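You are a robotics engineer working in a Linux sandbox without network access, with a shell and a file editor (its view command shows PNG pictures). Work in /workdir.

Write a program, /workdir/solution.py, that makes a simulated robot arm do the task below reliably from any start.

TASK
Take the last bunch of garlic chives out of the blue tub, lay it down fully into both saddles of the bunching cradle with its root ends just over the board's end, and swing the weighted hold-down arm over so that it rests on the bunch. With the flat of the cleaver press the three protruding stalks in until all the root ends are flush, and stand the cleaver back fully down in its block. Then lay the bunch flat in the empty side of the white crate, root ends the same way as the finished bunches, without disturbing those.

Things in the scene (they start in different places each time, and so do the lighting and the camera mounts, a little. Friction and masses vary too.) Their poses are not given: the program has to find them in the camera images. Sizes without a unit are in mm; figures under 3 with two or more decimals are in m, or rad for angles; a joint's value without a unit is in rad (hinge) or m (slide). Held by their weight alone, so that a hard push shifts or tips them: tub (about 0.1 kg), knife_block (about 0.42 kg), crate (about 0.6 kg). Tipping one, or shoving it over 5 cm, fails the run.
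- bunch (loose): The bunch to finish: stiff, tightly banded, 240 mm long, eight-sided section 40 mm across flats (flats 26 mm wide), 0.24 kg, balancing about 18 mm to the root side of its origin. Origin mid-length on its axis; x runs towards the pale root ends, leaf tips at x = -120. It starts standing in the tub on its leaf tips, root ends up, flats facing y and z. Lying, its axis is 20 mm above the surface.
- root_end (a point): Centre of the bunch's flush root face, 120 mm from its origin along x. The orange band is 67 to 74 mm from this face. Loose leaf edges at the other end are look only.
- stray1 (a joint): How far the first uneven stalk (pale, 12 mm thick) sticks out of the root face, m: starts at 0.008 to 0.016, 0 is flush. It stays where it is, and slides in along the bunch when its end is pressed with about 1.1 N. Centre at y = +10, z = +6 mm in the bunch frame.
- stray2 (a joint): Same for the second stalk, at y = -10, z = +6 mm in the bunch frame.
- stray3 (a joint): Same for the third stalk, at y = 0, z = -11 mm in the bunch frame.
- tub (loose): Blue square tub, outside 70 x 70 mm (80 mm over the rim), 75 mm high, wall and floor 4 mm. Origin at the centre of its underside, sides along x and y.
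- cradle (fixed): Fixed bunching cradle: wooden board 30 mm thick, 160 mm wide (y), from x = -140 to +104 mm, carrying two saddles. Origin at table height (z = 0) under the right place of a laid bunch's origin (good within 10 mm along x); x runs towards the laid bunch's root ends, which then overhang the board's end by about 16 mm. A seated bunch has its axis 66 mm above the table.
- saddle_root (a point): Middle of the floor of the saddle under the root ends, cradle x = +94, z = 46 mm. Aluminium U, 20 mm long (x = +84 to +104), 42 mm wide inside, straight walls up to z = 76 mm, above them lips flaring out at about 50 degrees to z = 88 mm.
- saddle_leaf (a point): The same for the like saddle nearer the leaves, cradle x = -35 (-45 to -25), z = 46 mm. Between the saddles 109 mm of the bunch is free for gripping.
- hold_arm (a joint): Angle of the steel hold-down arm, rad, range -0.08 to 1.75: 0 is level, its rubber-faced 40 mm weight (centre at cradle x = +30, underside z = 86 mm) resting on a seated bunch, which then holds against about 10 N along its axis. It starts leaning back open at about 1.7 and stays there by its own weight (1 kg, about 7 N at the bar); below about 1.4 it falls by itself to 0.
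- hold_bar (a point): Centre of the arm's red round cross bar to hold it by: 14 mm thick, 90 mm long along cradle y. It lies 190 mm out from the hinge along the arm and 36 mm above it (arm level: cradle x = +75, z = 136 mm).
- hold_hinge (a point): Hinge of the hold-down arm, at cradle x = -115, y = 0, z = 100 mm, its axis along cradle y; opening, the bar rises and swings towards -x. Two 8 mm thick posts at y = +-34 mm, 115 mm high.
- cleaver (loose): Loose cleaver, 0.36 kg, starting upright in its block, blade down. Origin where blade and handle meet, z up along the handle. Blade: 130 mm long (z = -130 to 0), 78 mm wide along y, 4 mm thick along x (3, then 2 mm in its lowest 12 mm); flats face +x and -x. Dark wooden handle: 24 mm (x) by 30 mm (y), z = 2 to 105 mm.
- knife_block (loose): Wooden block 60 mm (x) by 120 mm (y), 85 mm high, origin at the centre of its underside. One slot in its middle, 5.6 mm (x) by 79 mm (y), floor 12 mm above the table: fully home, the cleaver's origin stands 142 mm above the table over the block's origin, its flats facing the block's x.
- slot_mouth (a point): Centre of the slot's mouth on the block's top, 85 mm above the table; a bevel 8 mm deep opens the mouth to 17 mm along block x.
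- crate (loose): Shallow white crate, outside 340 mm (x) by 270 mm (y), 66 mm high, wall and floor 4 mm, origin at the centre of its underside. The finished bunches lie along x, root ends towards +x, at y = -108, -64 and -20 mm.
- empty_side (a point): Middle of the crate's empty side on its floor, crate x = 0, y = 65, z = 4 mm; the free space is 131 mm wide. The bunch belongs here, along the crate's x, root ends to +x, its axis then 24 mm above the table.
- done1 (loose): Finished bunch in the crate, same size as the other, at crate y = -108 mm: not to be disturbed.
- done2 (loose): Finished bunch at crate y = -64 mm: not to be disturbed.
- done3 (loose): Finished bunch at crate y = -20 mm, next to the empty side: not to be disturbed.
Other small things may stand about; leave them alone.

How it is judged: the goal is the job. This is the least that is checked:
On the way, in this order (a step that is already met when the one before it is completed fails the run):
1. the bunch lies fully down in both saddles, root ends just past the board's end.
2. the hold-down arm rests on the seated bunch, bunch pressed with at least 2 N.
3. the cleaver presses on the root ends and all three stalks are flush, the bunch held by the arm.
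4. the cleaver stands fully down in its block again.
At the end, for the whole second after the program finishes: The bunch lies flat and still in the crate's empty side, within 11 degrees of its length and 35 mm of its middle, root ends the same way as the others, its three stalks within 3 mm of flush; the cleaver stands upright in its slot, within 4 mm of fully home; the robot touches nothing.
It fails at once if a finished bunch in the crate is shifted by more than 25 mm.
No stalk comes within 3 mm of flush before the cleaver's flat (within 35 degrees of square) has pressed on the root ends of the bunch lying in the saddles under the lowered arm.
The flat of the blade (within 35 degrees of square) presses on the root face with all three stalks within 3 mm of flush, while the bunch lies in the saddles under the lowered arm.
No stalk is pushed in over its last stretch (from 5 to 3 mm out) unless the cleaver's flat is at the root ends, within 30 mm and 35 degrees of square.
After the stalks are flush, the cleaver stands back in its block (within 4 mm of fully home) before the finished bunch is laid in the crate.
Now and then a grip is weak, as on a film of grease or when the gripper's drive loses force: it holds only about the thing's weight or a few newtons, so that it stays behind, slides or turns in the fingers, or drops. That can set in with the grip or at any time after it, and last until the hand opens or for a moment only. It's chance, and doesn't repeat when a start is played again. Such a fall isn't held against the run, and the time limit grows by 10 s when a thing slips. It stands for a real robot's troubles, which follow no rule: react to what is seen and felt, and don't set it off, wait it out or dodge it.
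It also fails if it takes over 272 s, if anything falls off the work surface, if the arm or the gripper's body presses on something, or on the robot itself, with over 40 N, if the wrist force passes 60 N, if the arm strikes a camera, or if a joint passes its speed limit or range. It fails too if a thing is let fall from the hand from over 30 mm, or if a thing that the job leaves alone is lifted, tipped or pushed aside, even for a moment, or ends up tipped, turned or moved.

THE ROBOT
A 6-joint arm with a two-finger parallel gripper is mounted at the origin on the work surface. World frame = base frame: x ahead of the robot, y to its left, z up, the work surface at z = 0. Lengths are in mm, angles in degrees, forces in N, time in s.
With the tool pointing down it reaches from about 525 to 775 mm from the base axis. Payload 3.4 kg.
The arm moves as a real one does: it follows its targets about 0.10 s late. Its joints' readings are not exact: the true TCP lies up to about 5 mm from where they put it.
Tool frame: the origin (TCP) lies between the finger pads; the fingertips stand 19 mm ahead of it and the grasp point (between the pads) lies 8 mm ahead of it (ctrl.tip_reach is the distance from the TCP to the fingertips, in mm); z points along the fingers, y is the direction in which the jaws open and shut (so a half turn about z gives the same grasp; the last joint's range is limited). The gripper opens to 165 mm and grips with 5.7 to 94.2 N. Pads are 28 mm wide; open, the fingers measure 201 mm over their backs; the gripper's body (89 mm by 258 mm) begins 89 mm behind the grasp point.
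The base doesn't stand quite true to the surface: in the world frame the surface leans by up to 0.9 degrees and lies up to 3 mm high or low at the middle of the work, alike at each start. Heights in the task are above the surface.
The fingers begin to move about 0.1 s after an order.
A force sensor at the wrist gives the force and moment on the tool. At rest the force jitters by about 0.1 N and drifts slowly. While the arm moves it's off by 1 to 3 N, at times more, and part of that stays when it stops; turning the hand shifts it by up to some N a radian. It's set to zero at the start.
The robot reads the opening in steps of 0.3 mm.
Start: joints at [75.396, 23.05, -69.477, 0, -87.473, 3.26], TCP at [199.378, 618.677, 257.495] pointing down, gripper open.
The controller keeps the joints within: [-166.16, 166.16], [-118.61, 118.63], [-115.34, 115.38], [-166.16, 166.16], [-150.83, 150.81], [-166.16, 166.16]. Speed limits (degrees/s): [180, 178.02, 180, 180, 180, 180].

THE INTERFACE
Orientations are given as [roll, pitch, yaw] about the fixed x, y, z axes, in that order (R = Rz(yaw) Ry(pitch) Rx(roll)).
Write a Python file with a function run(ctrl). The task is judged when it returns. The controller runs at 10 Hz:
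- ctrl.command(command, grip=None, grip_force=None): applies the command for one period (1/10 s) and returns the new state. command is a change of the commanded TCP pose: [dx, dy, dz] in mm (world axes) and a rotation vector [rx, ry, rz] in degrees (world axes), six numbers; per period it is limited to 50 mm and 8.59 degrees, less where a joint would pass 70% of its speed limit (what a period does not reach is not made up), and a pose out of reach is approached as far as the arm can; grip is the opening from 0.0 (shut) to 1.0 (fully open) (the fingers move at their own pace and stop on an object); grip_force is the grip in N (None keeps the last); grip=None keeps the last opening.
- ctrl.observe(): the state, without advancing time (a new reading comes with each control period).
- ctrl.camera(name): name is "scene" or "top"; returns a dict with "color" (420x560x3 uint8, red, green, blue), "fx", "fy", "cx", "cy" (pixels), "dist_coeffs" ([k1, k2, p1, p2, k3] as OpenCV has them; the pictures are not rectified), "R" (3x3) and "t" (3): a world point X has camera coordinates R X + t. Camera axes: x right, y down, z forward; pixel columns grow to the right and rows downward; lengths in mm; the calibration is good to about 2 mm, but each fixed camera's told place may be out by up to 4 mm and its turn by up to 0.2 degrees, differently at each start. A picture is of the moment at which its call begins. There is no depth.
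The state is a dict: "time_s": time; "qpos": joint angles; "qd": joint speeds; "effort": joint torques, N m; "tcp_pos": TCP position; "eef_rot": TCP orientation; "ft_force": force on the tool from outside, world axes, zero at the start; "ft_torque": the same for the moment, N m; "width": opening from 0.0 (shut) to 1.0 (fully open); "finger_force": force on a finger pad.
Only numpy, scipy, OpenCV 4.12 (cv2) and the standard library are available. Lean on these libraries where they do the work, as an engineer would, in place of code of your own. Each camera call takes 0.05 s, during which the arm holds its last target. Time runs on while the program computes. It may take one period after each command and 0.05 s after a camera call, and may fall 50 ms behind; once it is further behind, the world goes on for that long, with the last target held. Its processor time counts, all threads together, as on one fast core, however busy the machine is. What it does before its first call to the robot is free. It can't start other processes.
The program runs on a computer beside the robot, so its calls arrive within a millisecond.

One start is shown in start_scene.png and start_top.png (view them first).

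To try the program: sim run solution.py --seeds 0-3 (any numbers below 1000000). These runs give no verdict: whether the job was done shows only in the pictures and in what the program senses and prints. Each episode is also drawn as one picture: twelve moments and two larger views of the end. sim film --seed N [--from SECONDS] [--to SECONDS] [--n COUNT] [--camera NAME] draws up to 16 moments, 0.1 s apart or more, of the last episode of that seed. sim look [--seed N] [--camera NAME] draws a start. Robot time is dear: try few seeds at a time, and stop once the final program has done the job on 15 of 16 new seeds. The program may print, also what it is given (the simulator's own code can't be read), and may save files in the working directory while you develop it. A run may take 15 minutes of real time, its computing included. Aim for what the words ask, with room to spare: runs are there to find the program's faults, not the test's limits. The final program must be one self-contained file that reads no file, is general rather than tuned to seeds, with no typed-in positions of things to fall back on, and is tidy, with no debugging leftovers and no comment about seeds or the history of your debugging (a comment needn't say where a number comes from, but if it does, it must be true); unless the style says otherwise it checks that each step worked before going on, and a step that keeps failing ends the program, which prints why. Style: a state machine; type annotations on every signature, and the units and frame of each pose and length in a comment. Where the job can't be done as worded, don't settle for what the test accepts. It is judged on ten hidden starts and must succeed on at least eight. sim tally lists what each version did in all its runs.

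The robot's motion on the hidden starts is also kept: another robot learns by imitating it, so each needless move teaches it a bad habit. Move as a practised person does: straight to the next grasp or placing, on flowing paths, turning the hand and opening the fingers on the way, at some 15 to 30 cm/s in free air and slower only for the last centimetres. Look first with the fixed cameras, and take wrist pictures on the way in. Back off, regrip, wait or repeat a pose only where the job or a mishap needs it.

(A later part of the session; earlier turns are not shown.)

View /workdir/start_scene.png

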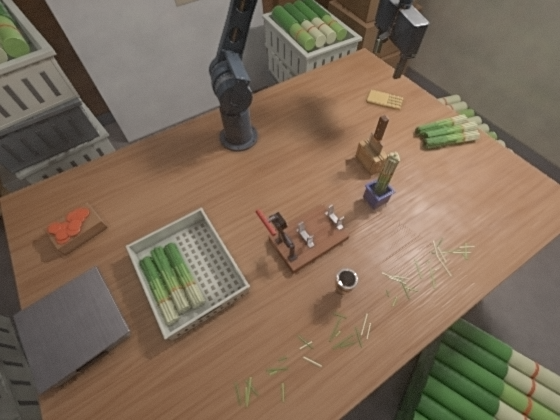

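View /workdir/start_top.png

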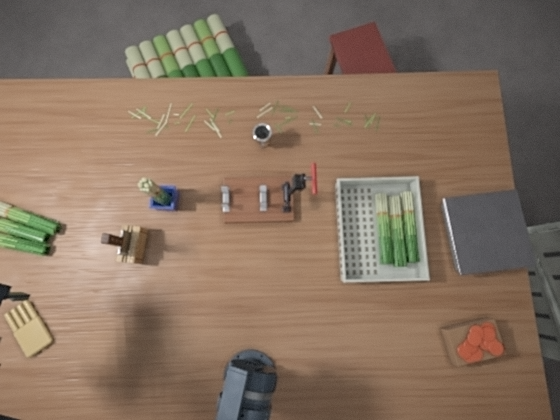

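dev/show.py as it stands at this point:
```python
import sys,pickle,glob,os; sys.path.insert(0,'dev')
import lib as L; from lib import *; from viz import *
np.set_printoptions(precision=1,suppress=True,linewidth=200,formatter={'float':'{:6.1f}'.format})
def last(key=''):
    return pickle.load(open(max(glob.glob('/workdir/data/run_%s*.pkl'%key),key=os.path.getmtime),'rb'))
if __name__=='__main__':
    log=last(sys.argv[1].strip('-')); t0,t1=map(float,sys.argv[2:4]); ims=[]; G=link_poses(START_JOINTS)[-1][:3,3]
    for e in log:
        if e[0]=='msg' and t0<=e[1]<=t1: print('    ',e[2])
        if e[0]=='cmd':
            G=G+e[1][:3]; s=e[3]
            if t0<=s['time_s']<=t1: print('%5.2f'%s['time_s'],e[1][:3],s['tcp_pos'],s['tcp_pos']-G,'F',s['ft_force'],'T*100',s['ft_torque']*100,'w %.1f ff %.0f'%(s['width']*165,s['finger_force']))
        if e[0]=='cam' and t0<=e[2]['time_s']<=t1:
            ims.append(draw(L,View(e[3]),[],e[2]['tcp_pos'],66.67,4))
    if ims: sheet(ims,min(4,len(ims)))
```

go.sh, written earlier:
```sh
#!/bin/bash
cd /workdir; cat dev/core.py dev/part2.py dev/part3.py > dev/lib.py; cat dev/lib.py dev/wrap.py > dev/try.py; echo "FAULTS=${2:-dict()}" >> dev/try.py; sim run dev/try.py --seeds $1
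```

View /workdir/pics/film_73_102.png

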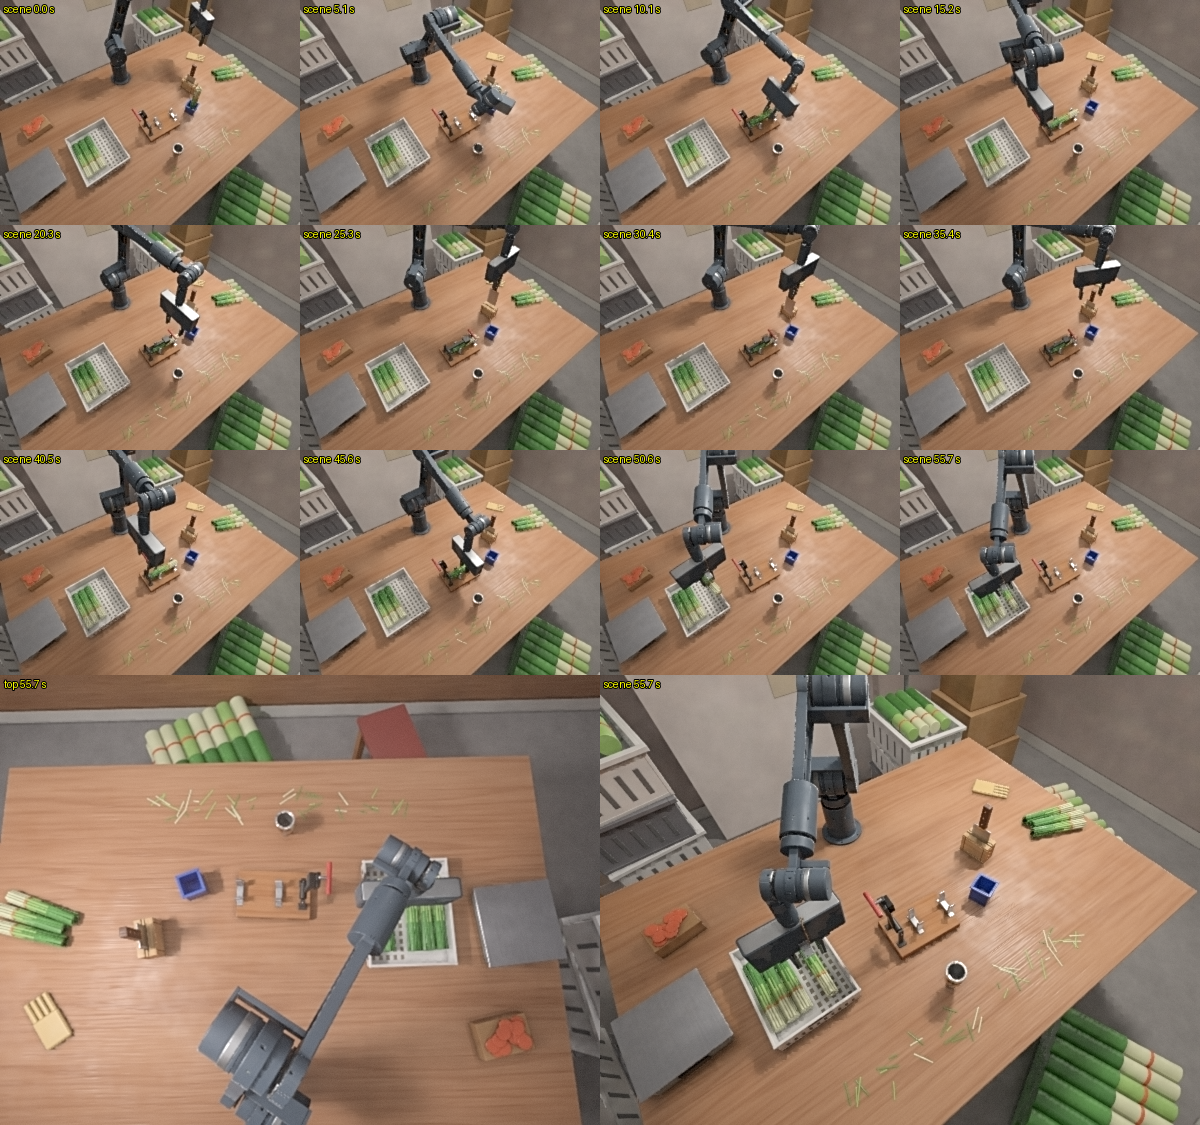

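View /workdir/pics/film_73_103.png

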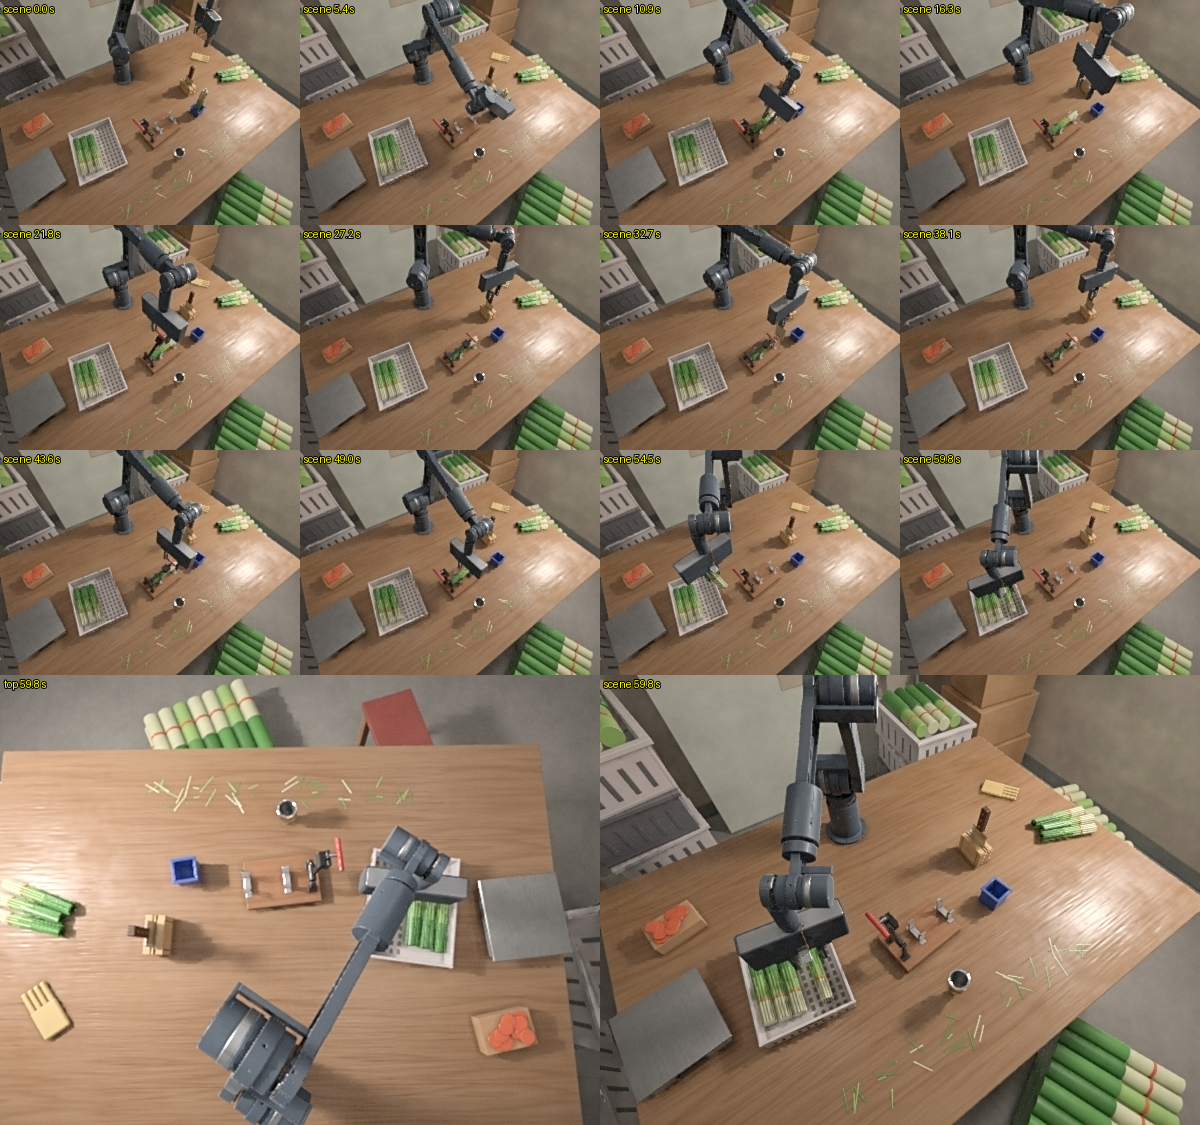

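```bash
cd /workdir && dev/go.sh 102-103
```

```text
seed 102: ran (54.48 s, 1.38 s of it while the program computed)
  peaks (forces smoothed over 0.04 s; joint_speed as a share of its limit): {'wrist_N': 23.04, 'joint_speed': 0.3}
  printed:
      0.0 == SURVEY
      0.0 == TAKE_BUNCH
      0.0 choice 0.0 76.0 False
      6.3 close 40.1 45.0 [-0.1  0.6  2.1]
    The bunch did not come along; gripping it again.
      7.6 close 39.8 45.0 [ 0.1  0.1 -0.1]
      8.3 inhand bunch 0.70 +-0.02 [ 5. -3.  3.] False
      8.3 == SEAT_BUNCH
     10.7 inhand bunch 2.72 +0.00 [0.7 0.  0.5] False
     12.3 sunk [24.2  0.1  5.7] [0. 0. 0.] [ 0.1 -0.4  0.3]
     13.9 slid -0.6 -0.4 -3.0 [-9.3  4.2 15.1]
     14.1 == LOWER_ARM
     16.0 band 40.572002
     16.0 see_bunch 0.64 1.0
     17.1 close 89.8 14.0 [-14.5   1.2  10.7]
     20.7 lowered True 2.3 [ 2.2 -5.3  1.3]
     20.9 == TAKE_CLEAVER
     20.9 choice 0 60.0 False
     25.0 close 23.6 79.6 [-0.5 -0.1  0.6]
     26.1 inhand cleaver 3.46 +-0.00 [ 4.7 -2.  -2. ] False
     26.1 drawn 38.3
     26.1 == PRESS_STALKS
     28.0 inhand cleaver 2.85 +0.01 [ 4.4 -0.3  0. ] False
     30.2 pressed True -0.7 -7.0
     30.2 == SHEATHE_CLEAVER
     32.4 inhand cleaver 3.48 +0.00 [ 1.9 -1.1 -1.1] False
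     33.6 entered 59.5 [ 0.1 -0.2 -0.1]
     34.8 home 3.1 [-1.8 -1.   9.9]
     35.0 == RAISE_ARM
     38.9 close 89.8 14.0 [-9.5 -2.  10.9]
     42.3 == TAKE_BUNCH
     42.3 choice 0.0 76.0 False
     45.4 close 39.8 44.9 [0.4 0.3 0.1]
     46.3 inhand bunch 2.46 +-0.00 [1.2 3.8 1.2] False
     46.3 == PACK_BUNCH
     50.2 inhand bunch 1.19 +0.00 [-3.1  0.  -5.8] False
     51.9 packed [-0.4 -0.6  0.3]
     53.1 band 17.173645
     53.1 see_bunch 0.33 -3.0
    Done.
    log 82797
seed 103: ran (52.46 s, 1.36 s of it while the program computed)
  peaks (forces smoothed over 0.04 s; joint_speed as a share of its limit): {'wrist_N': 21.43, 'joint_speed': 0.31}
  printed:
      0.0 == SURVEY
      0.0 == TAKE_BUNCH
      0.0 choice 0.0 76.0 False
      6.4 close 40.6 45.0 [-0.1  0.2  0.7]
      7.1 inhand bunch 0.83 +0.00 [2.9 0.  3. ] False
      7.1 == SEAT_BUNCH
      9.5 inhand bunch 2.84 +-0.00 [0.  0.  0.8] False
     11.1 sunk [24.4 -0.3  5.9] [-0. -0. -0.] [ 0.8 -0.5  1.7]
     12.0 slid 0.2 -0.5 0.4 [1.6 1.3 4.7]
     12.2 == LOWER_ARM
     14.1 band 41.493702
     14.1 see_bunch 0.66 1.0
     15.2 close 89.8 14.0 [0.1 0.4 0.5]
     18.9 lowered True -2.1 [-0.2 -6.   3.5]
     19.1 == TAKE_CLEAVER
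     19.1 choice 0 60.0 False
     23.0 close 23.6 80.0 [-0.2  0.6  0.3]
     24.1 inhand cleaver 3.41 +0.01 [ 4.1  1.1 -0.7] False
     24.1 drawn 38.6
     24.1 == PRESS_STALKS
     25.9 inhand cleaver 2.23 +0.00 [5.6 1.9 0.7] False
     28.0 pressed True 0.5 -6.6
     28.0 == SHEATHE_CLEAVER
     30.1 inhand cleaver 3.34 +-0.00 [3.7 1.9 0. ] False
     31.3 entered 59.5 [ 0.3  0.7 -0.1]
     32.9 home -0.1 [-2.6 -4.3 15.3]
     33.1 == RAISE_ARM
     36.8 close 89.8 14.0 [-0.3 -0.7  1.1]
     40.2 == TAKE_BUNCH
     40.2 choice 0.0 76.0 False
     43.3 close 39.8 45.0 [0.4 0.2 0.9]
     44.2 inhand bunch 2.87 +-0.00 [3.1 0.7 0. ] False
     44.2 == PACK_BUNCH
     48.2 inhand bunch 0.33 +0.01 [-13.1   0.    0. ] False
     49.9 packed [0.2 0.3 0.3]
     51.1 band 21.387335
     51.1 see_bunch 0.30 -4.0
    Done.
    log 77169
seed 102 drawn, picture: /workdir/pics/film_75_102.png
seed 103 drawn, picture: /workdir/pics/film_75_103.png
2 run
```

```bash
cd /workdir && python3 dev/show.py 82797 5.8 8.4; python3 dev/show.py 82797 12.0 14.2;  python3 dev/show.py 82797 16.4 18.0; python3 dev/show.py 82797 38.4 39.8
```

```text
 5.83 [  -0.0   -0.0   -3.1] [ 605.0  252.6  153.0] [   0.0    0.2    3.1] F [   1.2    0.2   -0.4] T*100 [-108.7  -38.1   -1.5] w 76.0 ff 0
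 5.92 [  -0.0   -0.0   -2.2] [ 605.0  252.5  149.9] [   0.1    0.1    2.1] F [   1.2   -0.4    0.1] T*100 [-106.1  -36.5   -1.8] w 76.0 ff 0
 6.03 [   0.0    0.0    0.0] [ 605.0  252.4  148.2] [   0.1    0.1    0.4] F [   0.8   -0.1   -0.4] T*100 [-107.5  -36.6   -0.9] w 76.0 ff 0
 6.12 [   0.0    0.0    0.0] [ 605.0  252.4  148.0] [   0.1    0.1    0.2] F [   1.1   -0.1   -0.1] T*100 [-104.2  -35.9   -2.1] w 59.8 ff 0
 6.22 [   0.0    0.0    0.0] [ 605.1  252.4  148.0] [   0.2    0.0    0.2] F [   1.6   -0.4    3.2] T*100 [ -50.1   -6.7   -0.4] w 40.1 ff 45
 6.33 [   0.2    0.1    0.0] [ 605.1  252.4  148.0] [  -0.0   -0.0    0.2] F [   1.1    0.2    2.2] T*100 [ -61.1  -19.4   -5.4] w 40.1 ff 45
     close 40.1 45.0 [-0.1  0.6  2.1]
 6.42 [  -0.0    0.0    3.0] [ 605.0  252.4  147.9] [  -0.0   -0.0   -2.9] F [   0.5   -0.0    1.3] T*100 [ -74.0  -12.5    4.6] w 39.8 ff 25
 6.53 [   0.0    0.0    0.0] [ 605.1  252.4  147.9] [   0.0   -0.0   -2.9] F [   1.3   -0.2   -0.1] T*100 [-103.2  -37.7   -4.8] w 39.8 ff 11
 6.62 [   0.0    0.0    0.0] [ 605.1  252.4  147.9] [   0.0   -0.0   -2.9] F [   1.5    0.1   -0.1] T*100 [-102.9  -45.2  -12.4] w 39.8 ff 11
 6.72 [   0.0    0.0    0.0] [ 605.1  252.4  147.9] [   0.0   -0.0   -2.9] F [   1.5    0.0   -0.3] T*100 [-109.2  -47.0  -10.7] w 39.8 ff 11
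 6.83 [   0.0   -0.0   -1.5] [ 605.1  252.4  147.9] [  -0.0   -0.0   -1.4] F [   1.3    0.0   -0.5] T*100 [-110.3  -46.5   -9.8] w 39.8 ff 11
 6.92 [   0.0   -0.0   -1.0] [ 605.1  252.4  147.9] [  -0.0   -0.0   -0.4] F [   1.4    0.1   -0.4] T*100 [-110.4  -47.0  -10.0] w 39.8 ff 11
 7.03 [   0.0   -0.0   -1.0] [ 605.1  252.4  147.9] [  -0.0   -0.0    0.6] F [   1.3   -0.0   -0.6] T*100 [-109.5  -47.0   -9.9] w 39.8 ff 11
 7.12 [   0.0    0.0    0.0] [ 605.1  252.4  147.9] [  -0.0   -0.0    0.6] F [   0.6   -0.2    0.1] T*100 [-105.9  -23.6    5.7] w 39.8 ff 11
 7.22 [   0.0    0.0    0.0] [ 605.1  252.4  147.9] [  -0.0   -0.0    0.6] F [   1.0   -0.3    0.0] T*100 [-105.2  -36.0   -1.6] w 52.2 ff 0
 7.33 [  -0.0    0.0    0.5] [ 605.1  252.4  147.9] [  -0.0   -0.0    0.1] F [   1.0   -0.1    0.1] T*100 [-105.3  -36.4   -0.7] w 55.5 ff 0
 7.42 [   0.0    0.0    0.0] [ 605.0  252.4  147.9] [  -0.0   -0.0    0.1] F [   1.1   -0.0   -0.1] T*100 [-104.9  -36.3   -1.7] w 55.7 ff 0
 7.53 [   0.0    0.0    0.0] [ 605.1  252.4  147.9] [  -0.0    0.0    0.1] F [   2.6    1.1   -0.2] T*100 [-102.6  -32.7  -28.1] w 39.8 ff 24
 7.62 [   0.0    0.0    0.0] [ 605.1  252.4  147.9] [  -0.0   -0.0    0.1] F [   1.1   -0.0    0.0] T*100 [-102.3  -34.5   -3.4] w 39.8 ff 45
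     close 39.8 45.0 [ 0.1  0.1 -0.1]
 7.72 [  -0.0    0.0    3.0] [ 605.1  252.4  147.9] [  -0.0   -0.0   -2.9] F [   1.2    0.0    0.2] T*100 [-102.3  -34.8   -3.6] w 39.8 ff 45
 7.83 [  -0.1    0.0    6.7] [ 605.0  252.4  147.9] [   0.0   -0.1   -9.6] F [   0.7   -0.6   -3.9] T*100 [-168.1  -54.3    6.0] w 39.8 ff 45
 7.92 [  -0.1    0.0   12.0] [ 604.7  252.2  152.8] [  -0.2   -0.2  -16.7] F [   1.4    0.5   -4.3] T*100 [-162.2  -58.7   -4.5] w 39.8 ff 45
 8.03 [  -0.1    0.1   14.3] [ 602.9  251.9  164.8] [  -1.9   -0.6  -19.1] F [   0.4   -0.4   -3.8] T*100 [-160.0  -54.6    2.9] w 39.8 ff 45
 8.12 [  -0.1    0.1   14.4] [ 603.0  251.5  180.5] [  -1.6   -1.1  -17.7] F [   1.0   -0.9   -3.3] T*100 [-151.9  -54.0   -1.7] w 39.8 ff 45
 8.22 [  -0.1    0.0   13.5] [ 603.4  250.9  196.2] [  -1.1   -1.7  -15.5] F [   1.4   -0.4   -3.3] T*100 [-159.5  -53.9    2.3] w 39.8 ff 45
 8.32 [  -0.1    0.0   11.1] [ 603.9  251.7  211.0] [  -0.4   -0.9  -11.8] F [   1.5   -0.0   -1.7] T*100 [-145.4  -51.6   -2.6] w 39.8 ff 45
     fix top [638.6 151.2 266.7] [-0.6 -1.1] 2.9 76
     fix scene [638.7 151.4 272.8] [-0.4  0.2] 4.0 34
       corrected [-1.2 -0.1 -0. ] [-2.4 -0.5 -0. ]
       corrected [-0.4 -1.5  0. ] [-3.6  0.2 -0. ]
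       corrected [-1.2 -1.  -0. ] [-2.9  0.4 -0. ]
       corrected [-1.5 -1.3 -0. ] [ 0.3 -3.2  0. ]
       corrected [-1.5 -1.3 -0. ] [ 0.3 -3.2  0. ]
     inhand bunch 0.70 +-0.02 [ 5. -3.  3.] False
     == SEAT_BUNCH
12.03 [   0.0   -0.0   -2.7] [ 571.1   48.7   86.5] [  -0.0    0.2    2.6] F [   1.2    0.2   -2.5] T*100 [  76.6   -3.0    1.8] w 39.8 ff 45
12.12 [   0.0   -0.0   -1.5] [ 571.1   48.7   84.0] [  -0.1    0.2    1.4] F [   1.2   -0.2   -2.5] T*100 [  77.1   -3.4    1.5] w 39.8 ff 45
12.22 [   0.0   -0.0   -1.0] [ 571.1   48.7   82.4] [  -0.1    0.2    0.9] F [   1.2   -0.4   -2.6] T*100 [  76.7   -2.6    0.9] w 39.8 ff 45
12.32 [   0.0   -0.0   -1.0] [ 571.1   48.7   81.4] [  -0.1    0.3    0.9] F [   1.0   -0.2   -2.7] T*100 [  76.3   -2.9    2.1] w 39.8 ff 45
     sunk [24.2  0.1  5.7] [0. 0. 0.] [ 0.1 -0.4  0.3]
12.43 [  -0.2   -2.7    0.0] [ 571.2   48.7   80.6] [   0.2    2.9    0.1] F [   1.3    0.1   -2.2] T*100 [  75.7   -4.0    2.6] w 39.8 ff 45
12.53 [  -0.3   -5.1    0.0] [ 570.6   48.1   79.3] [  -0.1    7.4   -1.2] F [   3.6    0.9   -2.4] T*100 [  90.0  -58.4   11.5] w 39.8 ff 45
12.62 [  -0.4   -5.4    0.0] [ 570.6   44.2   77.2] [   0.3    9.0   -3.3] F [   6.2    1.2   -2.4] T*100 [  97.9 -121.4   23.2] w 39.8 ff 45
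12.72 [  -0.3   -5.4    0.0] [ 570.2   37.8   76.6] [   0.1    7.9   -3.9] F [   6.7    0.1   -2.7] T*100 [  88.7 -116.9   19.5] w 39.8 ff 45
12.82 [  -0.1   -3.6    0.0] [ 569.8   32.3   76.8] [  -0.1    6.0   -3.8] F [   5.9    0.1   -2.4] T*100 [  86.2 -107.0   14.5] w 39.8 ff 45
12.93 [  -0.1   -2.1    0.0] [ 569.5   28.4   77.1] [  -0.3    4.2   -3.5] F [   6.3    0.4   -2.1] T*100 [  88.4 -107.5   12.6] w 39.8 ff 45
13.03 [   0.4   -0.0   -2.5] [ 569.3   25.7   77.7] [  -0.9    1.5   -0.3] F [   4.1   -0.1   -2.1] T*100 [  78.6  -67.7    7.6] w 39.8 ff 45
13.12 [   0.2   -0.0   -1.2] [ 569.2   24.8   77.0] [  -1.1    0.6    0.2] F [   2.1   -0.1   -2.5] T*100 [  77.6  -23.5    3.5] w 39.8 ff 45
13.22 [   0.0   -0.0   -1.0] [ 569.4   24.5   76.6] [  -1.0    0.3    0.7] F [   0.9    0.0   -2.4] T*100 [  76.1   -1.8    1.0] w 39.8 ff 45
13.32 [   0.0   -0.0   -1.0] [ 569.8   24.6   76.2] [  -0.5    0.4    1.4] F [  -0.1    0.2   -2.1] T*100 [  75.4   20.2  -19.1] w 39.8 ff 45
13.43 [   0.0   -0.0   -1.0] [ 569.9   24.5   75.9] [  -0.5    0.3    2.1] F [  -1.0    0.0   -2.0] T*100 [  71.7   38.9  -34.3] w 39.8 ff 45
13.53 [  -0.0   -0.0   -1.0] [ 570.0   24.5   75.6] [  -0.4    0.3    2.7] F [  -2.4    0.1   -1.8] T*100 [  68.7   64.7  -56.0] w 39.8 ff 45
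13.62 [  -0.2    0.0   -1.0] [ 570.1   24.5   75.1] [  -0.2    0.3    3.3] F [  -3.4    0.2   -1.8] T*100 [  64.1   86.5  -72.5] w 39.8 ff 45
13.72 [  -0.2    0.0   -1.0] [ 570.1   24.2   74.1] [   0.1   -0.0    3.2] F [  -4.0    0.5   -1.6] T*100 [  72.3   94.1  -78.7] w 39.8 ff 45
13.82 [  -0.3    0.0   -1.0] [ 570.1   24.1   72.8] [   0.4   -0.2    2.9] F [  -5.6    0.5    6.2] T*100 [  -3.3  132.5  -95.4] w 39.8 ff 45
13.93 [   0.0    0.0    0.0] [ 570.1   23.9   72.7] [   0.4   -0.3    2.9] F [  -8.4    4.4   12.0] T*100 [  13.4  200.0 -140.0] w 39.8 ff 45
     slid -0.6 -0.4 -3.0 [-9.3  4.2 15.1]
14.03 [   0.0    0.0    0.0] [ 570.1   23.9   72.7] [   0.4   -0.3    2.9] F [  -8.0    4.1   11.7] T*100 [   7.7  195.8 -136.3] w 39.8 ff 45
14.12 [   0.0    0.0    0.0] [ 571.8   24.1   72.1] [   2.1   -0.1    2.3] F [   1.2    0.4   -0.0] T*100 [  56.9   -1.6    1.3] w 56.0 ff 0
     == LOWER_ARM
16.43 [   0.1   -0.0   -8.0] [ 553.9 -180.1  306.2] [  -0.2    0.1    8.0] F [   1.4   -0.1    0.0] T*100 [  -0.6    1.0   -0.1] w 120.0 ff 0
16.52 [   0.1   -0.0   -5.7] [ 553.7 -179.9  297.8] [  -0.5    0.2    5.3] F [   0.4   -0.1   -0.2] T*100 [  -1.3    0.6    0.4] w 120.0 ff 0
16.62 [   0.0   -0.0   -2.7] [ 553.9 -179.9  292.6] [  -0.4    0.2    2.7] F [   1.0   -0.3   -0.0] T*100 [  -2.4    0.9    0.5] w 120.0 ff 0
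16.73 [   0.0   -0.0   -2.0] [ 554.1 -179.9  289.9] [  -0.2    0.3    2.1] F [   1.1   -0.3    0.3] T*100 [  -1.5    0.3    1.1] w 120.0 ff 0
16.82 [   0.0    0.0    0.0] [ 554.3 -180.0  288.4] [  -0.0    0.2    0.5] F [   1.1   -0.4   -0.2] T*100 [  -1.9    0.8    0.6] w 120.0 ff 0
16.93 [   0.0    0.0    0.0] [ 554.3 -180.0  288.2] [   0.0    0.2    0.3] F [   0.9   -0.1   -0.1] T*100 [  -1.4    0.5    0.4] w 103.8 ff 0
17.02 [   0.0    0.0    0.0] [ 553.8 -180.0  288.0] [  -0.4    0.2    0.2] F [ -13.4    1.0   11.2] T*100 [  30.9  362.0  -18.3] w 89.8 ff 14
17.12 [  -0.4    0.0   -0.0] [ 553.9 -180.0  288.1] [   0.0    0.2    0.2] F [ -13.4    0.9   11.0] T*100 [  27.1  369.6  -18.6] w 89.8 ff 14
     close 89.8 14.0 [-14.5   1.2  10.7]
17.23 [  -0.4    2.1    1.0] [ 553.8 -179.9  288.1] [   0.3   -1.9   -0.8] F [   0.3   -3.1    1.4] T*100 [ -61.7  105.4  -20.3] w 89.8 ff 14
17.32 [   0.4    3.9    1.2] [ 553.8 -179.7  288.1] [  -0.0   -5.6   -1.9] F [   9.2   -0.4   -6.2] T*100 [  -0.1  -80.5   27.7] w 89.8 ff 14
17.43 [   0.6    4.3    1.2] [ 553.8 -178.4  288.6] [  -0.5   -8.6   -2.7] F [   3.6   -1.8   -4.4] T*100 [ -38.7    9.0   80.6] w 89.8 ff 14
17.52 [   0.3    4.8    1.4] [ 554.1 -174.6  289.9] [  -0.6   -9.6   -2.7] F [  -6.4   -1.9   -1.2] T*100 [ -52.4  188.0   61.0] w 89.8 ff 14
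17.62 [   0.2    5.8    1.6] [ 554.5 -169.5  291.7] [  -0.5  -10.3   -2.6] F [  -6.7   -2.4   -0.6] T*100 [ -56.7  197.8   21.6] w 89.8 ff 14
17.73 [   0.3    7.0    1.7] [ 554.8 -163.6  293.4] [  -0.4  -11.4   -2.5] F [  -7.5   -2.5    0.1] T*100 [ -56.9  194.1    9.3] w 89.8 ff 14
17.82 [   0.4    8.5    1.7] [ 555.2 -156.5  295.3] [  -0.3  -12.8   -2.3] F [  -7.3   -2.2    1.2] T*100 [ -55.8  190.8    6.5] w 89.8 ff 14
17.93 [   0.6   10.7    1.5] [ 555.8 -147.8  297.1] [  -0.3  -14.8   -2.0] F [  -6.7   -2.6    2.6] T*100 [ -53.9  194.2    5.1] w 89.8 ff 14
38.42 [   0.0   -0.0   -2.8] [ 572.7   77.1  147.4] [  -0.2   -0.7    3.0] F [   1.0    0.0   -0.5] T*100 [  -1.1    1.0    0.4] w 120.0 ff 0
38.52 [   0.0   -0.0   -2.0] [ 572.9   77.3  144.4] [  -0.1   -0.5    1.9] F [   1.2    0.0    0.1] T*100 [  -1.4    0.7    0.1] w 120.0 ff 0
38.62 [   0.0    0.0    0.0] [ 573.0   77.4  142.9] [   0.0   -0.4    0.4] F [   0.9   -0.3   -0.2] T*100 [  -1.1    0.5    0.9] w 120.0 ff 0
38.73 [   0.0    0.0    0.0] [ 573.0   77.5  142.6] [   0.0   -0.3    0.1] F [   1.0   -0.3    0.1] T*100 [  -2.2    0.3    0.5] w 103.8 ff 0
38.83 [   0.0    0.0    0.0] [ 572.7   77.6  142.5] [  -0.3   -0.2   -0.0] F [  -8.4   -3.0   11.0] T*100 [ -68.9  253.1    4.6] w 89.8 ff 14
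38.92 [  -0.3    0.0   -0.0] [ 572.7   77.6  142.5] [  -0.0   -0.2   -0.0] F [  -8.3   -1.9   11.0] T*100 [ -40.3  251.9    6.7] w 89.8 ff 14
     close 89.8 14.0 [-9.5 -2.  10.9]
39.02 [  -0.3   -0.5    2.5] [ 572.7   77.5  142.5] [   0.3    0.3   -2.5] F [  -8.5   -2.0   11.0] T*100 [ -38.8  251.4    6.3] w 89.8 ff 14
39.12 [  -0.3   -1.0    4.2] [ 572.7   77.6  142.5] [   0.7    1.3   -6.7] F [  -7.5   -1.8   10.6] T*100 [ -35.4  230.4    6.2] w 89.8 ff 14
39.23 [  -0.3   -1.1    4.5] [ 572.6   77.5  142.5] [   0.9    2.4  -11.1] F [   4.5    3.9    2.3] T*100 [  93.0  -63.0   20.9] w 89.8 ff 14
39.33 [   0.0   -1.2    4.6] [ 572.5   77.2  144.2] [   0.8    3.3  -14.0] F [  11.8    5.3   -5.9] T*100 [ 129.6 -228.8   26.4] w 89.8 ff 14
39.42 [   0.3   -1.6    5.4] [ 572.4   76.2  148.7] [   0.4    3.8  -14.8] F [   9.9    5.8   -6.3] T*100 [ 148.1 -236.0   13.0] w 89.8 ff 14
39.52 [   0.1   -2.1    6.4] [ 572.3   74.9  154.1] [   0.2    4.7  -15.9] F [   7.9    7.4   -6.1] T*100 [ 169.5 -213.4    8.2] w 89.8 ff 14
39.62 [  -0.1   -2.7    7.8] [ 572.1   73.2  160.4] [   0.2    5.7  -17.4] F [   7.8    7.8   -5.9] T*100 [ 191.6 -195.1    6.2] w 89.8 ff 14
39.73 [  -0.3   -3.9    9.4] [ 571.9   70.7  168.1] [   0.2    7.1  -19.1] F [   7.3    9.0   -5.7] T*100 [ 214.2 -178.8    7.5] w 89.8 ff 14
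```

```bash
cd /workdir && md5sum solution.py && sim run solution.py --seeds 104-107
```

```text
36f7b307c1310bcec25bbce6ed202086  solution.py
seed 104: ran (49.88 s, 1.68 s of it while the program computed)
  peaks (forces smoothed over 0.04 s; joint_speed as a share of its limit): {'wrist_N': 23.29, 'joint_speed': 0.41}
  printed:
    Done.
seed 105: ran (51.61 s, 1.81 s of it while the program computed)
  peaks (forces smoothed over 0.04 s; joint_speed as a share of its limit): {'wrist_N': 22.07, 'joint_speed': 0.34}
  printed:
    Done.
seed 106: ran (54.66 s, 1.66 s of it while the program computed)
  peaks (forces smoothed over 0.04 s; joint_speed as a share of its limit): {'wrist_N': 21.67, 'joint_speed': 0.32}
  printed:
    Done.
seed 107: ran (51.08 s, 1.78 s of it while the program computed)
  peaks (forces smoothed over 0.04 s; joint_speed as a share of its limit): {'wrist_N': 20.02, 'joint_speed': 0.27}
  printed:
    Done.
seed 104 drawn, picture: /workdir/pics/film_79_104.png
seed 105 drawn, picture: /workdir/pics/film_79_105.png
seed 106 drawn, picture: /workdir/pics/film_79_106.png
seed 107 drawn, picture: /workdir/pics/film_79_107.png
4 run
```

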